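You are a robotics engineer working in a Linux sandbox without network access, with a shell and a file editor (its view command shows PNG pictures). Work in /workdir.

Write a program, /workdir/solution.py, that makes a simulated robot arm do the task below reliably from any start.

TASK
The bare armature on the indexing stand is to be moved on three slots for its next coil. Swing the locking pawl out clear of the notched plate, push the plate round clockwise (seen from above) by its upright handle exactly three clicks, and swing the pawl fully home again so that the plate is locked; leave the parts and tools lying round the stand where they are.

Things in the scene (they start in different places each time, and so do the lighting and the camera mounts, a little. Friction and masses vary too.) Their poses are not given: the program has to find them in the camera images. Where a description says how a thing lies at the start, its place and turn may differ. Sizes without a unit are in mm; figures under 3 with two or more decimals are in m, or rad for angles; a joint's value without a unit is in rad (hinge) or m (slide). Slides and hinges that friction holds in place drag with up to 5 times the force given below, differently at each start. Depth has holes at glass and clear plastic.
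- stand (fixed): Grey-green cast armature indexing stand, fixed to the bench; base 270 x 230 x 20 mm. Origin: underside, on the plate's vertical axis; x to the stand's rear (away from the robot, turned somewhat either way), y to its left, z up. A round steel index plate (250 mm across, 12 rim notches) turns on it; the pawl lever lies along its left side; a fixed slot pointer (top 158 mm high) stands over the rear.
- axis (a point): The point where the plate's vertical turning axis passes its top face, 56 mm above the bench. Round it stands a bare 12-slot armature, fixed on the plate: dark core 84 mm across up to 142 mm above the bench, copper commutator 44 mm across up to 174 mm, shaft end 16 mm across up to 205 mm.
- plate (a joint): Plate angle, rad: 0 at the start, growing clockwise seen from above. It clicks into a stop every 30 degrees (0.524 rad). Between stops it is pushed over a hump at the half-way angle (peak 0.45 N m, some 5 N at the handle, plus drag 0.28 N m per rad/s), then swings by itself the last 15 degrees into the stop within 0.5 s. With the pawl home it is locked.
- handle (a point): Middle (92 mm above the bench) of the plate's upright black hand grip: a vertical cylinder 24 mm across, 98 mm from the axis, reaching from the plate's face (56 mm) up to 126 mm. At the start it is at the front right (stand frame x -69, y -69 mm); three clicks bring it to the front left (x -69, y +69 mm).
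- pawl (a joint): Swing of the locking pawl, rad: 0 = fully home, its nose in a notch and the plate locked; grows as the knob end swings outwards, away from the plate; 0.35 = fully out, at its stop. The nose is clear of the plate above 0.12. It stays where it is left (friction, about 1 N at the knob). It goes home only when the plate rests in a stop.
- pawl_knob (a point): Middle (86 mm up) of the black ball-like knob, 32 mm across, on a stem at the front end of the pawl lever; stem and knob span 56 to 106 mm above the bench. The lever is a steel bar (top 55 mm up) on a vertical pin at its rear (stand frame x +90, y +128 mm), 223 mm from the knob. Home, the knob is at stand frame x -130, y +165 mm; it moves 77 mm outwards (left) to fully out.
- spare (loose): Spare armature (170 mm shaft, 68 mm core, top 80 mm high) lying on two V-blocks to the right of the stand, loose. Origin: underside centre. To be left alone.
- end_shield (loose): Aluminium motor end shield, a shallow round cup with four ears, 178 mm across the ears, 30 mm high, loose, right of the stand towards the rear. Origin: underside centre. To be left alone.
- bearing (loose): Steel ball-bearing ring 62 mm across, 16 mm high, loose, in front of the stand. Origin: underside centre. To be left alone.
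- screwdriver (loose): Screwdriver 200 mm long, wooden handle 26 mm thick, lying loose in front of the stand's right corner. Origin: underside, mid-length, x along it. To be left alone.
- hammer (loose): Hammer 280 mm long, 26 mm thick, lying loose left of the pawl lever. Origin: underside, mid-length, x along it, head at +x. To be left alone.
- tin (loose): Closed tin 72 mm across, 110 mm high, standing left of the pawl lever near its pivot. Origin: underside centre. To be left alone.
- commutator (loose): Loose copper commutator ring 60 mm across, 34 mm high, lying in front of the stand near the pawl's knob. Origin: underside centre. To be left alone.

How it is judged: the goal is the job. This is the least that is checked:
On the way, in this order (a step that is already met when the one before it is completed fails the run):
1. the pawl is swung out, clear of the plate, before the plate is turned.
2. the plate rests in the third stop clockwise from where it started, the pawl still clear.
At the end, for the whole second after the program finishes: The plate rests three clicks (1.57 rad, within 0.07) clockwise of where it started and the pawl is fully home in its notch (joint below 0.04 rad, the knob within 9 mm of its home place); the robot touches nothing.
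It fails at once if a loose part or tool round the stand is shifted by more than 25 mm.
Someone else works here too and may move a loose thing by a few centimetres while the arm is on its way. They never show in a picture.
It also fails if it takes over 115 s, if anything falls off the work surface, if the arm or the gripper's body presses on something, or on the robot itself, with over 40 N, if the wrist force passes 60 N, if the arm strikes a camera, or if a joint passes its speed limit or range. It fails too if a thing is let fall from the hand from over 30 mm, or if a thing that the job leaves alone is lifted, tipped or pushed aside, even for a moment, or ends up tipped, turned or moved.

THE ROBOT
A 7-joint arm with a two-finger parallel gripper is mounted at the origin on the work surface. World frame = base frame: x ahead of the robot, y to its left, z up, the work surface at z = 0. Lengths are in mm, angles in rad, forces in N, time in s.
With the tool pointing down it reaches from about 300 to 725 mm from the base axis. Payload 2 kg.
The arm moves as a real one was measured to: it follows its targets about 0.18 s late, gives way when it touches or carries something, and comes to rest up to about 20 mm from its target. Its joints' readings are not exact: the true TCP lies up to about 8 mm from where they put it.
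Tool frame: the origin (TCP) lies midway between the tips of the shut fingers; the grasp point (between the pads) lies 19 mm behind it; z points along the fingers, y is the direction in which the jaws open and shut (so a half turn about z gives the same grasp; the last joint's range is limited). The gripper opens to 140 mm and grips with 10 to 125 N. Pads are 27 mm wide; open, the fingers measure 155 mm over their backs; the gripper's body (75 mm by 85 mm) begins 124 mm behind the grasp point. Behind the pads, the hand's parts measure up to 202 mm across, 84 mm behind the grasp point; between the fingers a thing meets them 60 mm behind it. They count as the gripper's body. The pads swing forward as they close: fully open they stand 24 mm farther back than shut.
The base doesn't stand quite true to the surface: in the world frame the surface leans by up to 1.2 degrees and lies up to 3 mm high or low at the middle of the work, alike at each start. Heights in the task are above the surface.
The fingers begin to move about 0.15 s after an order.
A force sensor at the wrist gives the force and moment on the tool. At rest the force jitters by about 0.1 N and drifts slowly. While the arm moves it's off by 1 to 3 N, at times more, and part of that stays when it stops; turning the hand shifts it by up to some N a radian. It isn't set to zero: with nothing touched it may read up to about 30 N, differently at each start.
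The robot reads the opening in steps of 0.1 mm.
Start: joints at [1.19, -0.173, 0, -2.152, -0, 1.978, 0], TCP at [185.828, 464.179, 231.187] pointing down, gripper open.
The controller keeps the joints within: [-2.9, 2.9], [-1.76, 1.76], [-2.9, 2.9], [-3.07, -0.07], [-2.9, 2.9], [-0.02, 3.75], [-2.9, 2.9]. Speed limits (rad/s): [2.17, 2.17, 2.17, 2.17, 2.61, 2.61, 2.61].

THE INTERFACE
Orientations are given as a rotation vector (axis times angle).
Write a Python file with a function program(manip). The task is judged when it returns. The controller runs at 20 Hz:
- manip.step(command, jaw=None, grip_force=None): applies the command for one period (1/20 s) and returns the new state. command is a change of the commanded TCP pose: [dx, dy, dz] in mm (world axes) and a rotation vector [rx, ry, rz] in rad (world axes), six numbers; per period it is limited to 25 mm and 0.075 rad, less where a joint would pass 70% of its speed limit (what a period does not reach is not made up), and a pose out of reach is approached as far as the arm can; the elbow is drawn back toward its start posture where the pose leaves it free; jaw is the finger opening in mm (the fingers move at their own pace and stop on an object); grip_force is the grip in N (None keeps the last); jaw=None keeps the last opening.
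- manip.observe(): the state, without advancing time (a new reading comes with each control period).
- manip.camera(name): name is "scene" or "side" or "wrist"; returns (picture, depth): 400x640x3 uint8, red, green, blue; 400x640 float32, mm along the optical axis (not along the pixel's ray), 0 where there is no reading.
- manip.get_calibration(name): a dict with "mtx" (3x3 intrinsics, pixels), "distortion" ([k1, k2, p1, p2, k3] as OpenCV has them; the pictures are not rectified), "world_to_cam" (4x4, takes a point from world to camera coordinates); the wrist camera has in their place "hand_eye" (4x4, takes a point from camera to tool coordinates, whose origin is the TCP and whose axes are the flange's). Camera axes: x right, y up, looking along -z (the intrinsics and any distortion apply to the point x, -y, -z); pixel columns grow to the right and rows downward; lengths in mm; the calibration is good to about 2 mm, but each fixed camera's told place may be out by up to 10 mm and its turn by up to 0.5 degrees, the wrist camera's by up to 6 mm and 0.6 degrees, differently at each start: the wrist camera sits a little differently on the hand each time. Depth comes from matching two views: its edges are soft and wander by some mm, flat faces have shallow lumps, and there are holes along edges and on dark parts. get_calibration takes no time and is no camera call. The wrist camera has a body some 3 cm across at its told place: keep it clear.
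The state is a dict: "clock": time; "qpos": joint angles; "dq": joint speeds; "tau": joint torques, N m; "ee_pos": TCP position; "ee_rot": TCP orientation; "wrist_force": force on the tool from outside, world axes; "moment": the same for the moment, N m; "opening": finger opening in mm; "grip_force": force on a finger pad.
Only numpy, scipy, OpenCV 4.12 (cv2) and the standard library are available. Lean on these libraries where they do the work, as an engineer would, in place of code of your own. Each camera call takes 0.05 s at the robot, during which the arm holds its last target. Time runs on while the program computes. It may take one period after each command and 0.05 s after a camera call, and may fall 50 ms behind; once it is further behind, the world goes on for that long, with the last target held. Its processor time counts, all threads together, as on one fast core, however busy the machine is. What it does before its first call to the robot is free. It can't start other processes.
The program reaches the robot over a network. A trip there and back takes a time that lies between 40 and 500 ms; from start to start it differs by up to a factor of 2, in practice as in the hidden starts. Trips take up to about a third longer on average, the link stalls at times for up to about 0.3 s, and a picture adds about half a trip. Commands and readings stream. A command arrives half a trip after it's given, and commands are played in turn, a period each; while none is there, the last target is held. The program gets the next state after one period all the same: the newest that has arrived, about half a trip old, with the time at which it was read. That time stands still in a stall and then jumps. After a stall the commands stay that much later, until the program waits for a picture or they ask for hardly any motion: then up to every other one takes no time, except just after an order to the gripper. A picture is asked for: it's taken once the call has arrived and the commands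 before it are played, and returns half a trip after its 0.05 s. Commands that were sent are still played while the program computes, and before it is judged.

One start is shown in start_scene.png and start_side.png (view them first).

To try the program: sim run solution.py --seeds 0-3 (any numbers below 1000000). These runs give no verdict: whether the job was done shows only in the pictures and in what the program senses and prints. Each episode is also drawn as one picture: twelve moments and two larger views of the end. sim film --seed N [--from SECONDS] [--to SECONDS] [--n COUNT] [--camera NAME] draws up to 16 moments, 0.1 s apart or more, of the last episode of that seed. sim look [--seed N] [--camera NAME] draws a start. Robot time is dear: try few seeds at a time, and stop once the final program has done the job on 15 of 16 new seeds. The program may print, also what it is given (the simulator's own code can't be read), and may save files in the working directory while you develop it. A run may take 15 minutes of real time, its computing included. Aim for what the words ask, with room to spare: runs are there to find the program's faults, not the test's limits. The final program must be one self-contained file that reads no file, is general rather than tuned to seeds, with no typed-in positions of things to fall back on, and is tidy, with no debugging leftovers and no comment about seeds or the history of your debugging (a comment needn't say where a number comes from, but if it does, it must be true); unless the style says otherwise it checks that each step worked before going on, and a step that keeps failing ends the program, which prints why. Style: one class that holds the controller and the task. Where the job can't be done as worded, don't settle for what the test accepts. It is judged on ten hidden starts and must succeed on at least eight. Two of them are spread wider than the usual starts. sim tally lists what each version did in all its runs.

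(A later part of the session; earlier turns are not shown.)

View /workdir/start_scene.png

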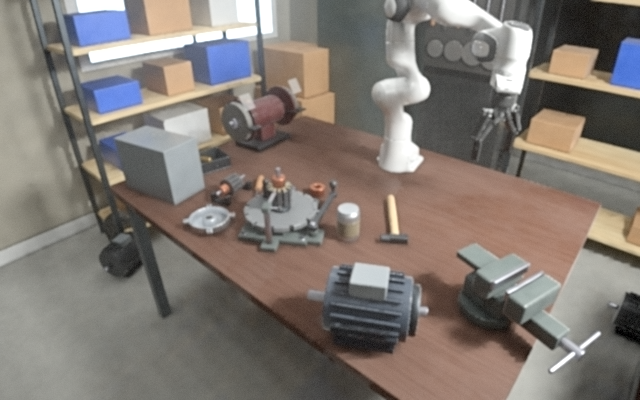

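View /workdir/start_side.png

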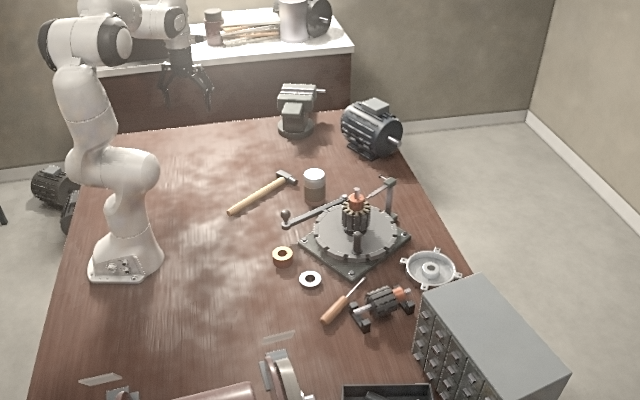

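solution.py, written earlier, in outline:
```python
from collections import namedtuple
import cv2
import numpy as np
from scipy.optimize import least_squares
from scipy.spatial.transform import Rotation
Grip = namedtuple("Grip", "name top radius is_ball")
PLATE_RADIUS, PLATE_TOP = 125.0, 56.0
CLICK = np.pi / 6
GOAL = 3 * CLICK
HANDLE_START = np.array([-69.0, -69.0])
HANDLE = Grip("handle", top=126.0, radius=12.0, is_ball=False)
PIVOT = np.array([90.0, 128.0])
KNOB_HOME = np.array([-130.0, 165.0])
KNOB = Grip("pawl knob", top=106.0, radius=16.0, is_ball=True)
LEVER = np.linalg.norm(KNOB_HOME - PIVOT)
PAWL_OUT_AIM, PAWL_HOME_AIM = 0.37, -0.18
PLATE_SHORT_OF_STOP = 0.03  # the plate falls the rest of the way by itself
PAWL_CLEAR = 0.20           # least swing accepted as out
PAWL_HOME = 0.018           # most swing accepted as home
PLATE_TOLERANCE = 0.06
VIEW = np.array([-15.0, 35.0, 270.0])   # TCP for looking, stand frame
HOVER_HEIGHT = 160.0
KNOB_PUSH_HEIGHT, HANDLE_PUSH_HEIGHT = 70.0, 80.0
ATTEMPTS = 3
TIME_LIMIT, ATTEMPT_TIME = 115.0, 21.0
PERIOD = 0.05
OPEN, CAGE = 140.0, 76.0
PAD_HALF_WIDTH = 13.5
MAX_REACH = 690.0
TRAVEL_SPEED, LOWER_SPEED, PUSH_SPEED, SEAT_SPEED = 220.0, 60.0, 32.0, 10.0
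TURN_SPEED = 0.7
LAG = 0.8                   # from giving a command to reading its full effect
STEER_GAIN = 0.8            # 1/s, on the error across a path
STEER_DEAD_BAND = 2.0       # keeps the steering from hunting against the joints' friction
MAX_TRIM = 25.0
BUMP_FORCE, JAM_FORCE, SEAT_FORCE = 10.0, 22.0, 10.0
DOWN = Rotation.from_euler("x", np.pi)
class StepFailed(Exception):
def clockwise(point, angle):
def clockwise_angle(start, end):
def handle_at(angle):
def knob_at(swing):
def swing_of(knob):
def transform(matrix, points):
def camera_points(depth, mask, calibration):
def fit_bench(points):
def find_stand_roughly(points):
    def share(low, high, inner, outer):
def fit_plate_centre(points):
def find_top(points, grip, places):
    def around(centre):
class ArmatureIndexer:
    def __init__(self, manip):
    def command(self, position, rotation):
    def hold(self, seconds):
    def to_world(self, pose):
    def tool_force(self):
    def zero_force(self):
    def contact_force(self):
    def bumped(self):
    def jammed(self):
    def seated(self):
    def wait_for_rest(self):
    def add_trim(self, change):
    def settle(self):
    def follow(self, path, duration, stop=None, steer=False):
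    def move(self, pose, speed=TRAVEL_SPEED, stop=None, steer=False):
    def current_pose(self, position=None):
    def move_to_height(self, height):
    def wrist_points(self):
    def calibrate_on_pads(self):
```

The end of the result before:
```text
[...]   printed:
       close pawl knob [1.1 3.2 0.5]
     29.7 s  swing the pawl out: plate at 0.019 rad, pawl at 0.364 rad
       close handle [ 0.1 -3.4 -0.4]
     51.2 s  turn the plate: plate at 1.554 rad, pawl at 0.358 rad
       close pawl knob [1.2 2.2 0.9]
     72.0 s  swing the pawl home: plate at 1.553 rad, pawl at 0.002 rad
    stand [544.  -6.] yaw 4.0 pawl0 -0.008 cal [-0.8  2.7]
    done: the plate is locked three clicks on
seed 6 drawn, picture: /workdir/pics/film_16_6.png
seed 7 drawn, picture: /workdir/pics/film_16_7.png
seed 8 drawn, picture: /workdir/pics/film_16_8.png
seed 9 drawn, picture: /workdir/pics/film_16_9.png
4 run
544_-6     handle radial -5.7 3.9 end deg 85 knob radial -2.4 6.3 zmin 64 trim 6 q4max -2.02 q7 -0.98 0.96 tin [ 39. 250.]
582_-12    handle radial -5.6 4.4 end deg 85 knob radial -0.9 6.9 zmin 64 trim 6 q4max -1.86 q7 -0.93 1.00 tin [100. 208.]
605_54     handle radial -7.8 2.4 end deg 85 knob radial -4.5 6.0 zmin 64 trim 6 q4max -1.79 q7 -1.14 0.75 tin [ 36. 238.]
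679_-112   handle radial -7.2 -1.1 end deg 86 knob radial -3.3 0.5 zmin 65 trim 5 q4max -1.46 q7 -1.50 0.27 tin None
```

```bash
cd /workdir; cat > dev/tin.py <<'E'
import sys;sys.path.insert(0,'.')
import pickle,glob
from solution import *
ims=[]
for f in sorted(glob.glob('dev/log_*')):
    D=pickle.load(open(f,'rb'));P=[]
    for i in(1,2,3,4,5):
        sc,st,stand=D['shots'][i]
        P.append(transform(np.linalg.inv(D['shots'][4][2]),Rotation.from_rotvec(st['ee_rot']).apply(sc)+st['ee_pos']))
    p=np.vstack(P);p=p[np.argsort(p[:,2])];im=np.zeros((450,450),np.uint8)
    i=(220-p[:,0]).astype(int);j=(400-p[:,1]).astype(int);m=(i>=0)&(i<450)&(j>=0)&(j<450)
    im[i[m],j[m]]=np.clip(p[m,2]+30,1,255);im=cv2.applyColorMap(cv2.dilate(im,np.ones((2,2))),cv2.COLORMAP_TURBO)
    q=ArmatureIndexer.knob_pose(.37,22);c,s=np.cos(q[3]),np.sin(q[3])
    box=[q[:2]+[c*x-s*y,s*x+c*y] for x,y in((-18,-65),(18,-65),(18,65),(-18,65))]
    cv2.polylines(im,[np.array([[400-y,220-x] for x,y in box]).astype(np.int32)],True,(255,255,255));ims.append(im)
cv2.imwrite('dev/a.png',np.hstack(ims))
E
python3 dev/tin.py; sim film --seed 8 --from 18 --to 66 --n 16 --camera wrist
```

View /workdir/dev/a.png

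```text
picture: /workdir/pics/part_0_8.png
```

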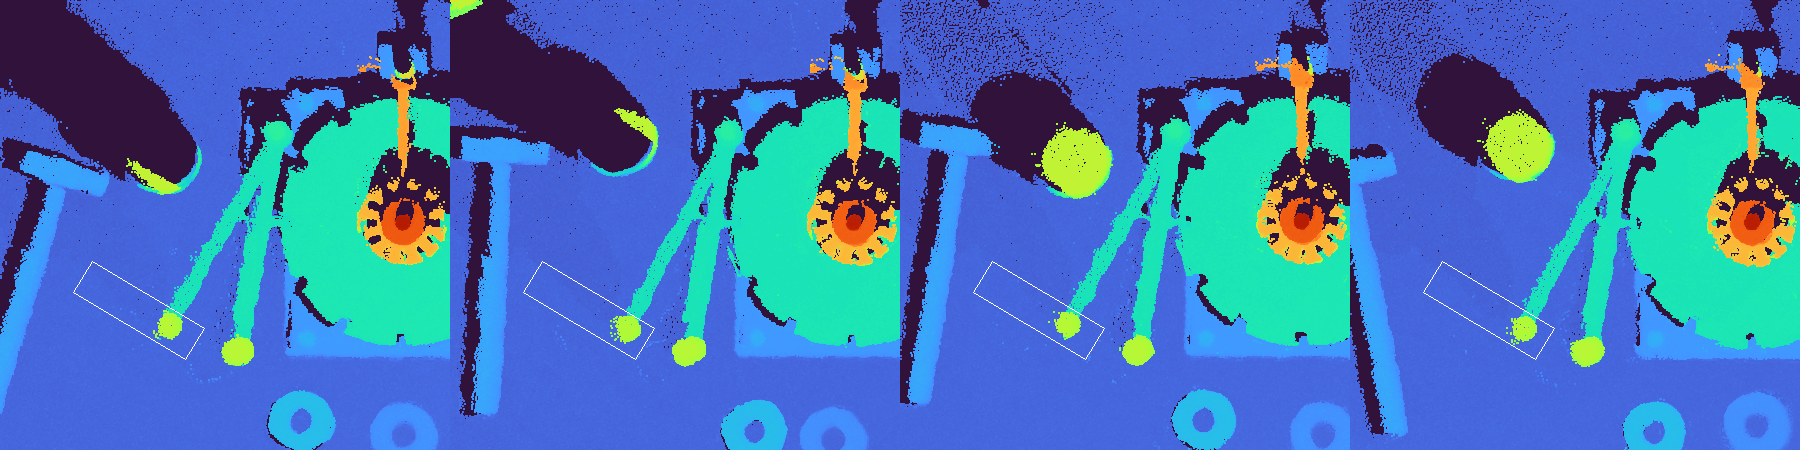

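View /workdir/pics/part_0_8.png

```bash
cd /workdir; cat solution.py
```

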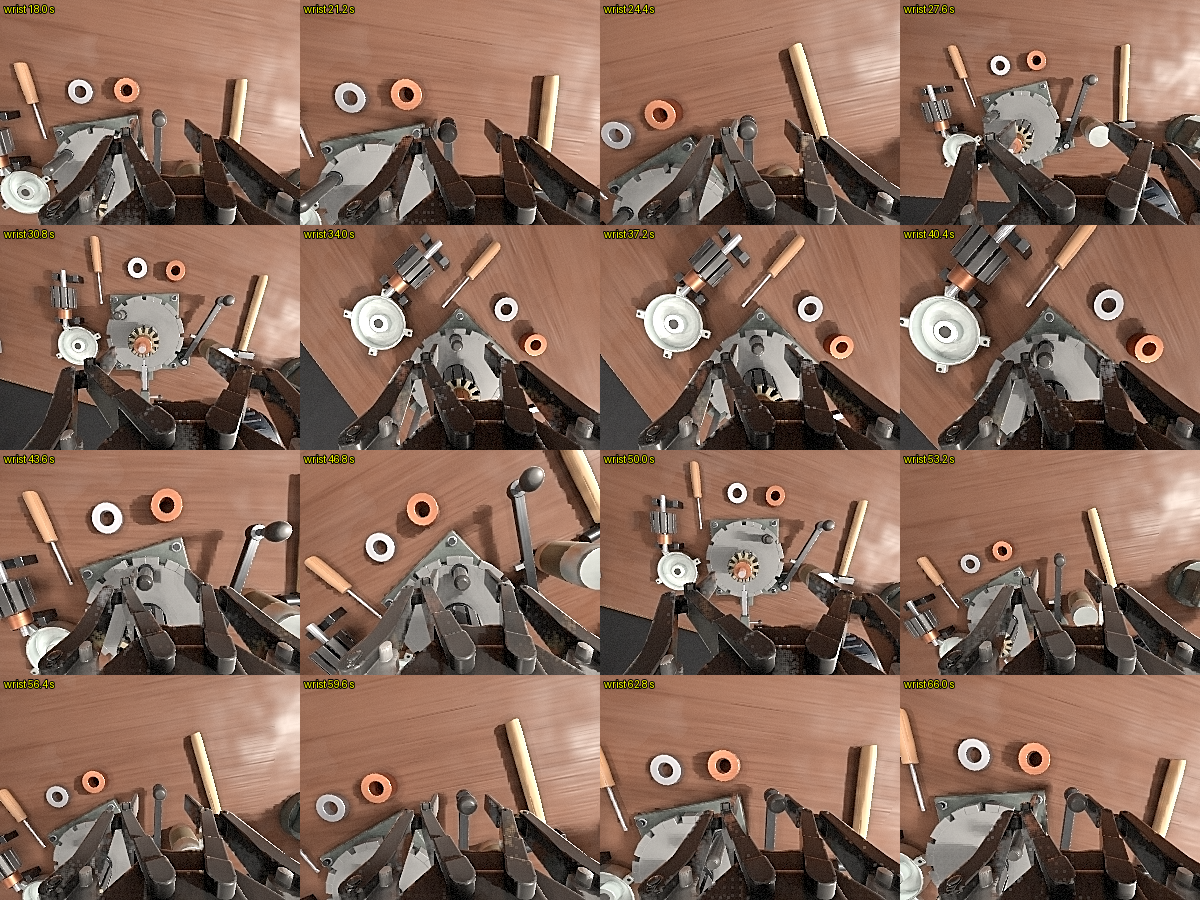

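```text
"""Index the armature stand by three slots: pawl out, plate three clicks clockwise, pawl home.

The knob and the handle are never clamped. The half-open jaws are lowered round them and the
flat of one pad pushes, so the mechanism is free to follow its own arc and to fall into its stops.
Every step is checked with the wrist camera. Units: mm, rad, N, s.
"""
from collections import namedtuple

import cv2
import numpy as np
from scipy.optimize import least_squares
from scipy.spatial.transform import Rotation

Grip = namedtuple("Grip", "name top radius is_ball")

# The stand, in its own frame.
PLATE_RADIUS, PLATE_TOP = 125.0, 56.0
CLICK = np.pi / 6
GOAL = 3 * CLICK
HANDLE_START = np.array([-69.0, -69.0])
HANDLE = Grip("handle", top=126.0, radius=12.0, is_ball=False)
PIVOT = np.array([90.0, 128.0])
KNOB_HOME = np.array([-130.0, 165.0])
KNOB = Grip("pawl knob", top=106.0, radius=16.0, is_ball=True)
LEVER = np.linalg.norm(KNOB_HOME - PIVOT)

# The job. The arm gives way under load, so the pawl's pushes aim beyond its two stops.
PAWL_OUT_AIM, PAWL_HOME_AIM = 0.37, -0.18
PLATE_SHORT_OF_STOP = 0.03  # the plate falls the rest of the way by itself
PAWL_CLEAR = 0.20           # least swing accepted as out
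PAWL_HOME = 0.018           # most swing accepted as home
PLATE_TOLERANCE = 0.06
VIEW = np.array([-15.0, 35.0, 270.0])   # TCP for looking, stand frame
HOVER_HEIGHT = 160.0
KNOB_PUSH_HEIGHT, HANDLE_PUSH_HEIGHT = 70.0, 80.0
ATTEMPTS = 3
TIME_LIMIT, ATTEMPT_TIME = 115.0, 21.0

# The robot.
PERIOD = 0.05
OPEN, CAGE = 140.0, 76.0
PAD_HALF_WIDTH = 13.5
MAX_REACH = 690.0
TRAVEL_SPEED, LOWER_SPEED, PUSH_SPEED, SEAT_SPEED = 220.0, 60.0, 32.0, 10.0
TURN_SPEED = 0.7
LAG = 0.8                   # from giving a command to reading its full effect
STEER_GAIN = 0.8            # 1/s, on the error across a path
STEER_DEAD_BAND = 2.0       # keeps the steering from hunting against the joints' friction
MAX_TRIM = 25.0
BUMP_FORCE, JAM_FORCE, SEAT_FORCE = 10.0, 22.0, 10.0
DOWN = Rotation.from_euler("x", np.pi)


class StepFailed(Exception):
    """A step of the job could not be done; the message says why."""


def clockwise(point, angle):
    c, s = np.cos(angle), np.sin(angle)
    return np.array([c * point[0] + s * point[1], c * point[1] - s * point[0]])


def clockwise_angle(start, end):
    return np.arctan2(start[1] * end[0] - start[0] * end[1], np.dot(start, end))


def handle_at(angle):
    return clockwise(HANDLE_START, angle)


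def knob_at(swing):
    return PIVOT + clockwise(KNOB_HOME - PIVOT, swing)


def swing_of(knob):
    """Pawl swing from the knob's distance to the axis, which no error of heading affects."""
    swings = np.linspace(-0.1, 0.45, 56)
    return np.interp(np.linalg.norm(knob), [np.linalg.norm(knob_at(s)) for s in swings], swings)


def transform(matrix, points):
    return points @ matrix[:3, :3].T + matrix[:3, 3]


def camera_points(depth, mask, calibration):
    """Camera-frame points of the masked pixels."""
    rows, cols = np.nonzero(mask)
    if len(rows) == 0:
        return np.empty((0, 3))
    pixels = np.stack([cols, rows], axis=1).astype(np.float32)[:, None]
    rays = cv2.undistortPoints(pixels, np.asarray(calibration["mtx"]),
                               np.asarray(calibration["distortion"]))[:, 0]
    return np.c_[rays[:, 0], -rays[:, 1], -np.ones(len(rays))] * depth[rows, cols, None]


def fit_bench(points):
    """Slopes and offset (a, b, c) of the bench plane z = a x + b y + c."""
    points = points[np.abs(points[:, 2]) < 45][::5]
    if len(points) < 500:
        raise StepFailed("the bench is not in view")
    design = np.c_[points[:, :2], np.ones(len(points))]
    plane = np.array([0.0, 0.0, np.median(points[:, 2])])
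    for band in (20, 10, 6, 4):
        near = np.abs(design @ plane - points[:, 2]) < band
        plane = np.linalg.lstsq(design[near], points[near, 2], rcond=None)[0]
    return plane


def find_stand_roughly(points):
    """World x, y at which the heights best match a plate with an armature in its middle."""
    cell, span = 5.0, [[200, 1000], [-500, 500]]
    points = points[(np.abs(points[:, 0] - 600) < 400) & (np.abs(points[:, 1]) < 500)]
    height = points[:, 2] - np.c_[points[:, :2], np.ones(len(points))] @ fit_bench(points)
    ticks = np.arange(-25, 26) * cell
    radius = np.hypot(*np.meshgrid(ticks, ticks))

    def share(low, high, inner, outer):
        chosen = points[(height > low) & (height < high)]
        seen = np.histogram2d(chosen[:, 0], chosen[:, 1], [160, 200], span)[0] > 0
        ring = ((radius >= inner) & (radius < outer)).astype(np.float32)
        return cv2.filter2D(seen.astype(np.float32), -1, ring / ring.sum(),
                            borderType=cv2.BORDER_CONSTANT)

    score = (share(42, 70, 50, 122) + 0.5 * share(120, 210, 0, 40)
             - share(-40, 35, 0, 120) - share(90, 260, 55, 122))
    if score.max() < 0.5:
        raise StepFailed("the stand was not found in the fixed cameras")
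    index = np.array(np.unravel_index(score.argmax(), score.shape))
    return np.array(span)[:, 0] + cell * (index + 0.5)


def fit_plate_centre(points):
    """Centre of the plate's rim, from bench-level points whose origin is near the axis."""
    armature = points[(np.abs(points[:, 2] - 185) < 22) & (np.hypot(*points[:, :2].T) < 70)]
    if len(armature) < 100:
        raise StepFailed("the armature is not in view")
    centre = np.median(armature[:, :2], axis=0)
    face = points[np.abs(points[:, 2] - PLATE_TOP) < 7, :2] - centre
    face = face[np.hypot(*face.T) < PLATE_RADIUS + 12]
    if len(face) < 1000:
        raise StepFailed("the plate is not in view")
    sector = np.round(np.degrees(np.arctan2(face[:, 1], face[:, 0])) / 3).astype(int)
    outermost_first = np.argsort(-np.hypot(*face.T))
    rim = face[outermost_first[np.unique(sector[outermost_first], return_index=True)[1]]]
    fit = least_squares(lambda c: np.hypot(*(rim - c[:2]).T) - c[2], [0, 0, PLATE_RADIUS],
                        loss="cauchy", f_scale=1.5)
    if np.sum(np.abs(fit.fun) < 3) < 40 or abs(fit.x[2] - PLATE_RADIUS) > 6:
        raise StepFailed("the plate's rim was not found")
    return centre + fit.x[:2]


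def find_top(points, grip, places):
    """Middle of the top of a round grip that lies at about one of the places."""
    cap = points[(points[:, 2] > grip.top - 13) & (points[:, 2] < grip.top + 8)]

    def around(centre):
        return cap[np.hypot(*(cap[:, :2] - centre).T) < grip.radius + 6]

    found = max((around(place) for place in places), key=len)
    if len(found) < 25:
        raise StepFailed(f"the {grip.name} was not found")
    found = around(np.median(found[:, :2], axis=0))
    outline = cv2.moments(cv2.convexHull(found[:, :2].astype(np.float32)))
    if outline["m00"] < 0.3 * np.pi * grip.radius ** 2:
        raise StepFailed(f"too little of the {grip.name} is in view")
    middle = np.array([outline["m10"], outline["m01"]]) / outline["m00"]
    if not grip.is_ball:
        return middle
    return least_squares(lambda c: np.linalg.norm(found - c, axis=1) - grip.radius,
                         np.r_[middle, grip.top - grip.radius], loss="soft_l1", f_scale=0.7).x[:2]


class ArmatureIndexer:
    """The arm's controller and the indexing job."""

    def __init__(self, manip):
        self.manip = manip
        self.state = manip.observe()
        self.wrist = manip.get_calibration("wrist")
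        self.hand_eye = np.array(self.wrist["hand_eye"], dtype=float)
        self.position = np.array(self.state["ee_pos"], dtype=float)     # wanted TCP, world
        self.rotation = Rotation.from_rotvec(self.state["ee_rot"])
        self.sent = self.position.copy()    # commanded TCP: the wanted one plus the trim
        self.trim = np.zeros(3)             # makes up for the arm resting beside its target
        self.jaw = OPEN
        self.force_zero = np.zeros(3)
        self.stand = np.eye(4)              # stand frame to world
        self.plate = 0.0                    # joint values as last seen
        self.pawl = 0.0
        self.pawl_zero = 0.0                # what the camera reads for the pawl at home

    # ---- Motion. A pose is (x, y, z, yaw) in the stand frame, with the tool pointing down.

    def command(self, position, rotation):
        move = position + self.trim - self.sent
        turn = (rotation * self.rotation.inv()).as_rotvec()
        self.state = self.manip.step(np.r_[move, turn], jaw=self.jaw)
        self.sent = self.sent + move
        self.position, self.rotation = position, rotation

    def hold(self, seconds):
        for _ in range(round(seconds / PERIOD)):
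            self.command(self.position, self.rotation)

    def to_world(self, pose):
        attitude = Rotation.from_matrix(self.stand[:3, :3]) * Rotation.from_euler("z", pose[3])
        return transform(self.stand, np.asarray(pose[:3], dtype=float)), attitude * DOWN

    def tool_force(self):
        """Wrist force in tool axes, in which most of the sensor's offset is constant."""
        return Rotation.from_rotvec(self.state["ee_rot"]).inv().apply(self.state["wrist_force"])

    def zero_force(self):
        self.force_zero = self.tool_force()

    def contact_force(self):
        return self.tool_force() - self.force_zero

    def bumped(self):
        return np.linalg.norm(self.contact_force()) > BUMP_FORCE

    def jammed(self):
        return np.linalg.norm(self.contact_force()) > JAM_FORCE

    def seated(self):
        return abs(self.contact_force()[1]) > SEAT_FORCE or self.jammed()

    def wait_for_rest(self):
        self.hold(LAG)
        for _ in range(30):
            if np.abs(self.state["dq"]).max() < 0.012:
                break
            self.hold(PERIOD)

    def add_trim(self, change):
        self.trim = np.clip(self.trim + change, -MAX_TRIM, MAX_TRIM)

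    def settle(self):
        """Trim the command until the TCP rests near where it is wanted."""
        for _ in range(4):
            self.wait_for_rest()
            error = self.position - self.state["ee_pos"]
            if np.linalg.norm(error) < 8:
                return
            for _ in range(5):
                self.add_trim(0.15 * error)
                self.hold(PERIOD)
        raise StepFailed("the arm does not reach its place")

    def follow(self, path, duration, stop=None, steer=False):
        """Run along path(0..1), which gives world poses. False if stop() cut it short."""
        steps = max(int(np.ceil(duration / PERIOD)), 4)
        ramp = np.arange(1, steps + 1)
        pace = np.minimum(np.minimum(ramp, ramp[::-1]), 8)
        poses = [path(u) for u in np.cumsum(pace) / pace.sum()]
        track = np.array([position for position, _ in poses])
        tangents = np.gradient(track, axis=0)
        for position, rotation in poses:
            clock = self.state["clock"]
            self.command(position, rotation)
            if stop is not None and stop():
                return False
            if steer and self.state["clock"] > clock:
                errors = track - self.state["ee_pos"]
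                nearest = np.linalg.norm(errors, axis=1).argmin()
                along = tangents[nearest] / np.linalg.norm(tangents[nearest])
                across = errors[nearest] - along * (errors[nearest] @ along)
                excess = across - np.clip(across, -STEER_DEAD_BAND, STEER_DEAD_BAND)
                self.add_trim(STEER_GAIN * PERIOD * excess)
        return True

    def move(self, pose, speed=TRAVEL_SPEED, stop=None, steer=False):
        """Straight move to a pose. False if stop() cut it short."""
        start, attitude = self.position, self.rotation
        end, end_attitude = self.to_world(pose)
        turn = (end_attitude * attitude.inv()).as_rotvec()
        duration = max(np.linalg.norm(end - start) / speed, np.linalg.norm(turn) / TURN_SPEED)
        return self.follow(
            lambda u: (start + u * (end - start), Rotation.from_rotvec(u * turn) * attitude),
            duration + 0.35, stop, steer)

    def current_pose(self, position=None):
        position = self.position if position is None else position
        x_axis = self.stand[:3, :3].T @ self.rotation.apply([1.0, 0.0, 0.0])
        return np.r_[transform(np.linalg.inv(self.stand), position),
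                     np.arctan2(x_axis[1], x_axis[0])]

    def move_to_height(self, height):
        pose = self.current_pose()
        pose[2] = height
        self.move(pose)

    # ---- Seeing.

    def wrist_points(self):
        """Tool-frame points of the hand and of the scene, the latter without its soft edges."""
        depth = self.manip.camera("wrist")[1]
        self.hold(PERIOD)
        hand = (depth > 0) & (depth < 235)
        kernel = np.ones((3, 3), np.uint8)
        step = cv2.dilate(depth, kernel) - cv2.erode(np.where(depth > 0, depth, 1e4), kernel)
        beside_hand = cv2.dilate(hand.astype(np.uint8), kernel, iterations=3) > 0
        scene = (depth > 0) & (step < 14) & ~beside_hand
        return [transform(self.hand_eye, camera_points(depth, mask, self.wrist))
                for mask in (hand, scene)]

    def calibrate_on_pads(self):
        """Shift the wrist camera's told place so that the open pads are seen where they are."""
        hand = self.wrist_points()[0]
        hand = hand[(np.abs(hand[:, 2] + 50) < 15) & (np.abs(hand[:, 0]) < 30)]
        pads = [hand[np.abs(hand[:, 1] - side * OPEN / 2) < 18] for side in (-1, 1)]
        if min(len(pad) for pad in pads) < 100:
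            print("pads not seen; using the wrist camera's told place")
            return
        near_edge = np.mean([np.percentile(pad[:, 0], 10) for pad in pads])
        middle = np.mean([np.median(pad[:, 1]) for pad in pads])
        self.hand_eye[:2, 3] -= np.clip([near_edge + PAD_HALF_WIDTH, middle], -8, 8)

    def locate_roughly(self):
        clouds = []
        for name in ("side", "scene"):
            calibration = self.manip.get_calibration(name)
            depth = self.manip.camera(name)[1]
            clouds.append(transform(np.linalg.inv(calibration["world_to_cam"]),
                                    camera_points(depth, depth > 0, calibration)))
            try:
                self.stand[:2, 3] = find_stand_roughly(np.vstack(clouds))
                return
            except StepFailed as failure:
                reason = failure
        raise reason

    def shift_stand(self, shift):
        self.stand[:3, 3] += self.stand[:3, :2] @ shift

    def levelled_points(self):
        """Take a wrist picture, set the stand frame on the bench, return stand-frame points."""
        scene = self.wrist_points()[1]
        world = Rotation.from_rotvec(self.state["ee_rot"]).apply(scene) + self.state["ee_pos"]
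        local = transform(np.linalg.inv(self.stand), world)
        local = local[np.hypot(*local[:, :2].T) < 380]
        a, b, c = fit_bench(local)
        level = np.eye(4)
        level[:3, :3] = Rotation.from_rotvec([b, -a, 0.0]).as_matrix()
        level[2, 3] = c
        self.stand = self.stand @ level
        return transform(np.linalg.inv(level), local)

    def stand_points(self):
        """As levelled_points, with the stand frame also centred on the plate."""
        points = self.levelled_points()
        centre = fit_plate_centre(points)
        self.shift_stand(centre)
        return points - np.r_[centre, 0.0]

    def centre_on_grip(self, grip, expected):
        """Shift the stand frame to agree with a close view of the grip under the hand."""
        try:
            self.shift_stand(find_top(self.levelled_points(), grip, [expected]) - expected)
        except StepFailed as failure:
            print(f"close view: {failure}; going by the view from above the stand")

    @staticmethod
    def find_handle(points):
        places = [handle_at(angle) for angle in np.arange(-1.6, 2.7, 0.04)]
        return find_top(points, HANDLE, places)

    @staticmethod
    def find_knob(points):
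        return find_top(points, KNOB, [knob_at(swing) for swing in np.arange(-0.06, 0.38, 0.02)])

    def turn_stand(self, heading):
        self.stand[:3, :3] = self.stand[:3, :3] @ Rotation.from_euler("z", -heading).as_matrix()

    def align_with_handle(self):
        """Turn the stand frame so that the handle lies at its start place."""
        self.turn_stand(clockwise_angle(HANDLE_START, self.find_handle(self.stand_points())))

    def align_with_knob(self):
        """Refine the stand frame's turn on the knob, which lies farther from the axis."""
        knob = self.find_knob(self.stand_points())
        if np.linalg.norm(knob - KNOB_HOME) > 18:
            raise StepFailed("handle and knob do not lie as on a locked stand")
        self.pawl_zero = swing_of(knob)
        self.turn_stand(clockwise_angle(KNOB_HOME, knob))

    def measure_joints(self):
        points = self.stand_points()
        self.plate = clockwise_angle(HANDLE_START, self.find_handle(points))
        self.pawl = swing_of(self.find_knob(points)) - self.pawl_zero

    def look(self, measure):
        """Go above the stand and measure, from other places too if need be."""
        if self.current_pose()[2] < VIEW[2] - 15:
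            self.move_to_height(VIEW[2] - 15)
        self.jaw = OPEN
        self.position, self.trim = self.position + self.trim, np.zeros(3)
        for shift in ([0, 0, 0], [20, 25, 20], [-25, -20, 20]):
            view = transform(self.stand, VIEW + shift)
            view[:2] *= min(1.0, MAX_REACH / np.hypot(*view[:2]))
            self.move(np.r_[self.current_pose(view)[:3], 0.0])
            self.wait_for_rest()
            try:
                return measure()
            except StepFailed as failure:
                reason = failure
        raise reason

    # ---- Pushing.

    @staticmethod
    def knob_pose(swing, lead):
        """Jaws astride the knob's path, `lead` mm outwards of the knob."""
        lever = (PIVOT - knob_at(swing)) / LEVER
        outwards = np.array([-lever[1], lever[0]])
        return np.r_[knob_at(swing) + lead * outwards, KNOB_PUSH_HEIGHT,
                     np.arctan2(lever[1], lever[0])]

    @staticmethod
    def handle_pose(angle, lead):
        """Jaws astride the handle's path, `lead` mm clockwise of the handle."""
        inwards = -handle_at(angle) / np.linalg.norm(HANDLE_START)
        onwards = np.array([-inwards[1], inwards[0]])
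        return np.r_[handle_at(angle) + lead * onwards, HANDLE_PUSH_HEIGHT,
                     np.arctan2(inwards[1], inwards[0])]

    def lower_round(self, grip, pose):
        """From the view, bring the half-open jaws down round a grip. False on a bump."""
        self.jaw = CAGE
        self.move(np.r_[pose[:2], VIEW[2] - 15, pose[3]])
        self.move_to_height(HOVER_HEIGHT)
        self.settle()
        self.centre_on_grip(grip, pose[:2])
        self.zero_force()
        if self.move(pose, LOWER_SPEED, self.bumped, steer=True):
            self.hold(0.4)
            if not self.bumped():
                self.zero_force()
                return True
        print(f"bumped into something on the way down to the {grip.name}")
        return False

    def sweep(self, pose_at, start, end, lead, speed, stop, steer):
        """Carry the pushing pad from one joint value to another. False if stop() cut it short."""
        samples = np.array([pose_at(value, lead)[:2] for value in np.linspace(start, end, 10)])
        length = np.linalg.norm(np.diff(samples, axis=0), axis=1).sum()
        return self.follow(lambda u: self.to_world(pose_at(start + u * (end - start), lead)),
                           length / speed + 0.35, stop, steer)

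    def back_off(self, lead):
        """Take the pushing pad off the grip, counting from where the hand really is."""
        jaw_line = self.rotation.apply([0.0, 1.0, 0.0])
        held_back = (self.state["ee_pos"] - self.position) @ jaw_line
        away = self.position + (held_back + 0.8 * lead) * jaw_line
        self.move(self.current_pose(away), LOWER_SPEED)
        self.hold(0.3)

    def push(self, grip, pose_at, start, end, seat=None):
        """Push a grip from one joint value to another, then creep towards a seat if given."""
        lead = np.sign((end if seat is None else seat) - start) * (CAGE / 2 - grip.radius)
        if not self.lower_round(grip, pose_at(start, 0.0)):
            return
        free = self.move(pose_at(start, lead), PUSH_SPEED, self.jammed, steer=True)
        if free and end != start:
            free = self.sweep(pose_at, start, end, lead, PUSH_SPEED, self.jammed, steer=True)
        if not free:
            print(f"the {grip.name} resisted too much")
        elif seat is None:
            self.wait_for_rest()
        else:
            self.sweep(pose_at, end, seat, lead, SEAT_SPEED, self.seated, steer=False)
        self.back_off(lead)

    def swing_pawl_out(self):
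        self.push(KNOB, self.knob_pose, self.pawl, PAWL_OUT_AIM)

    def turn_plate(self):
        end = GOAL - np.sign(GOAL - self.plate) * PLATE_SHORT_OF_STOP
        self.push(HANDLE, self.handle_pose, self.plate, end)

    def swing_pawl_home(self):
        self.push(KNOB, self.knob_pose, self.pawl, min(self.pawl, 0.0), seat=PAWL_HOME_AIM)

    # ---- The job.

    def pawl_is_out(self):
        return self.pawl > PAWL_CLEAR

    def plate_is_indexed(self):
        return abs(self.plate - GOAL) < PLATE_TOLERANCE

    def pawl_is_home(self):
        return self.pawl < PAWL_HOME

    def report(self):
        return f"plate at {self.plate:.3f} rad, pawl at {self.pawl:.3f} rad"

    def achieve(self, name, action, is_done):
        """Repeat an action until the camera confirms its result."""
        for _ in range(ATTEMPTS):
            if self.state["clock"] > TIME_LIMIT - ATTEMPT_TIME:
                raise StepFailed(f"no time left to {name}: {self.report()}")
            action()
            self.look(self.measure_joints)
            print(f"{self.state['clock']:5.1f} s  {name}: {self.report()}")
            if is_done():
                return
        raise StepFailed(f"could not {name}: {self.report()}")

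    def run(self):
        self.calibrate_on_pads()
        self.locate_roughly()
        self.look(self.align_with_handle)
        self.look(self.align_with_knob)
        self.achieve("swing the pawl out", self.swing_pawl_out, self.pawl_is_out)
        self.achieve("turn the plate", self.turn_plate, self.plate_is_indexed)
        if not self.pawl_is_out():
            raise StepFailed(f"the pawl did not stay out: {self.report()}")
        self.achieve("swing the pawl home", self.swing_pawl_home, self.pawl_is_home)
        if not self.plate_is_indexed():
            raise StepFailed(f"the plate did not stay in its stop: {self.report()}")


def program(manip):
    try:
        ArmatureIndexer(manip).run()
        print("done: the plate is locked three clicks on")
    except StepFailed as failure:
        print(f"stopped: {failure}")
```

```bash
cd /workdir; cat solution.py - > dev/retry.py <<'E'
_B=ArmatureIndexer
class ArmatureIndexer(_B):
    a=b=0
    def turn_plate(s):
        s.a+=1
        if s.a==1: s.push(HANDLE,s.handle_pose,s.plate,1.0)
        else: super().turn_plate()
    def swing_pawl_home(s):
        s.b+=1
        if s.b==1: s.push(KNOB,s.knob_pose,s.pawl,0.03)
        else: super().swing_pawl_home()
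E
sim run dev/retry.py --seeds 10
```

```text
seed 10: ran (101.03 s)
  peaks (forces smoothed over 0.04 s; joint_speed as a share of its limit): {'wrist_N': 12.78, 'joint_speed': 0.34}
  printed:
     31.9 s  swing the pawl out: plate at 0.010 rad, pawl at 0.323 rad
     49.7 s  turn the plate: plate at 1.049 rad, pawl at 0.326 rad
     64.5 s  turn the plate: plate at 1.563 rad, pawl at 0.325 rad
     81.5 s  swing the pawl home: plate at 1.557 rad, pawl at 0.061 rad
     99.2 s  swing the pawl home: plate at 1.569 rad, pawl at -0.001 rad
    done: the plate is locked three clicks on
seed 10 drawn, picture: /workdir/pics/film_17_10.png
1 run
```

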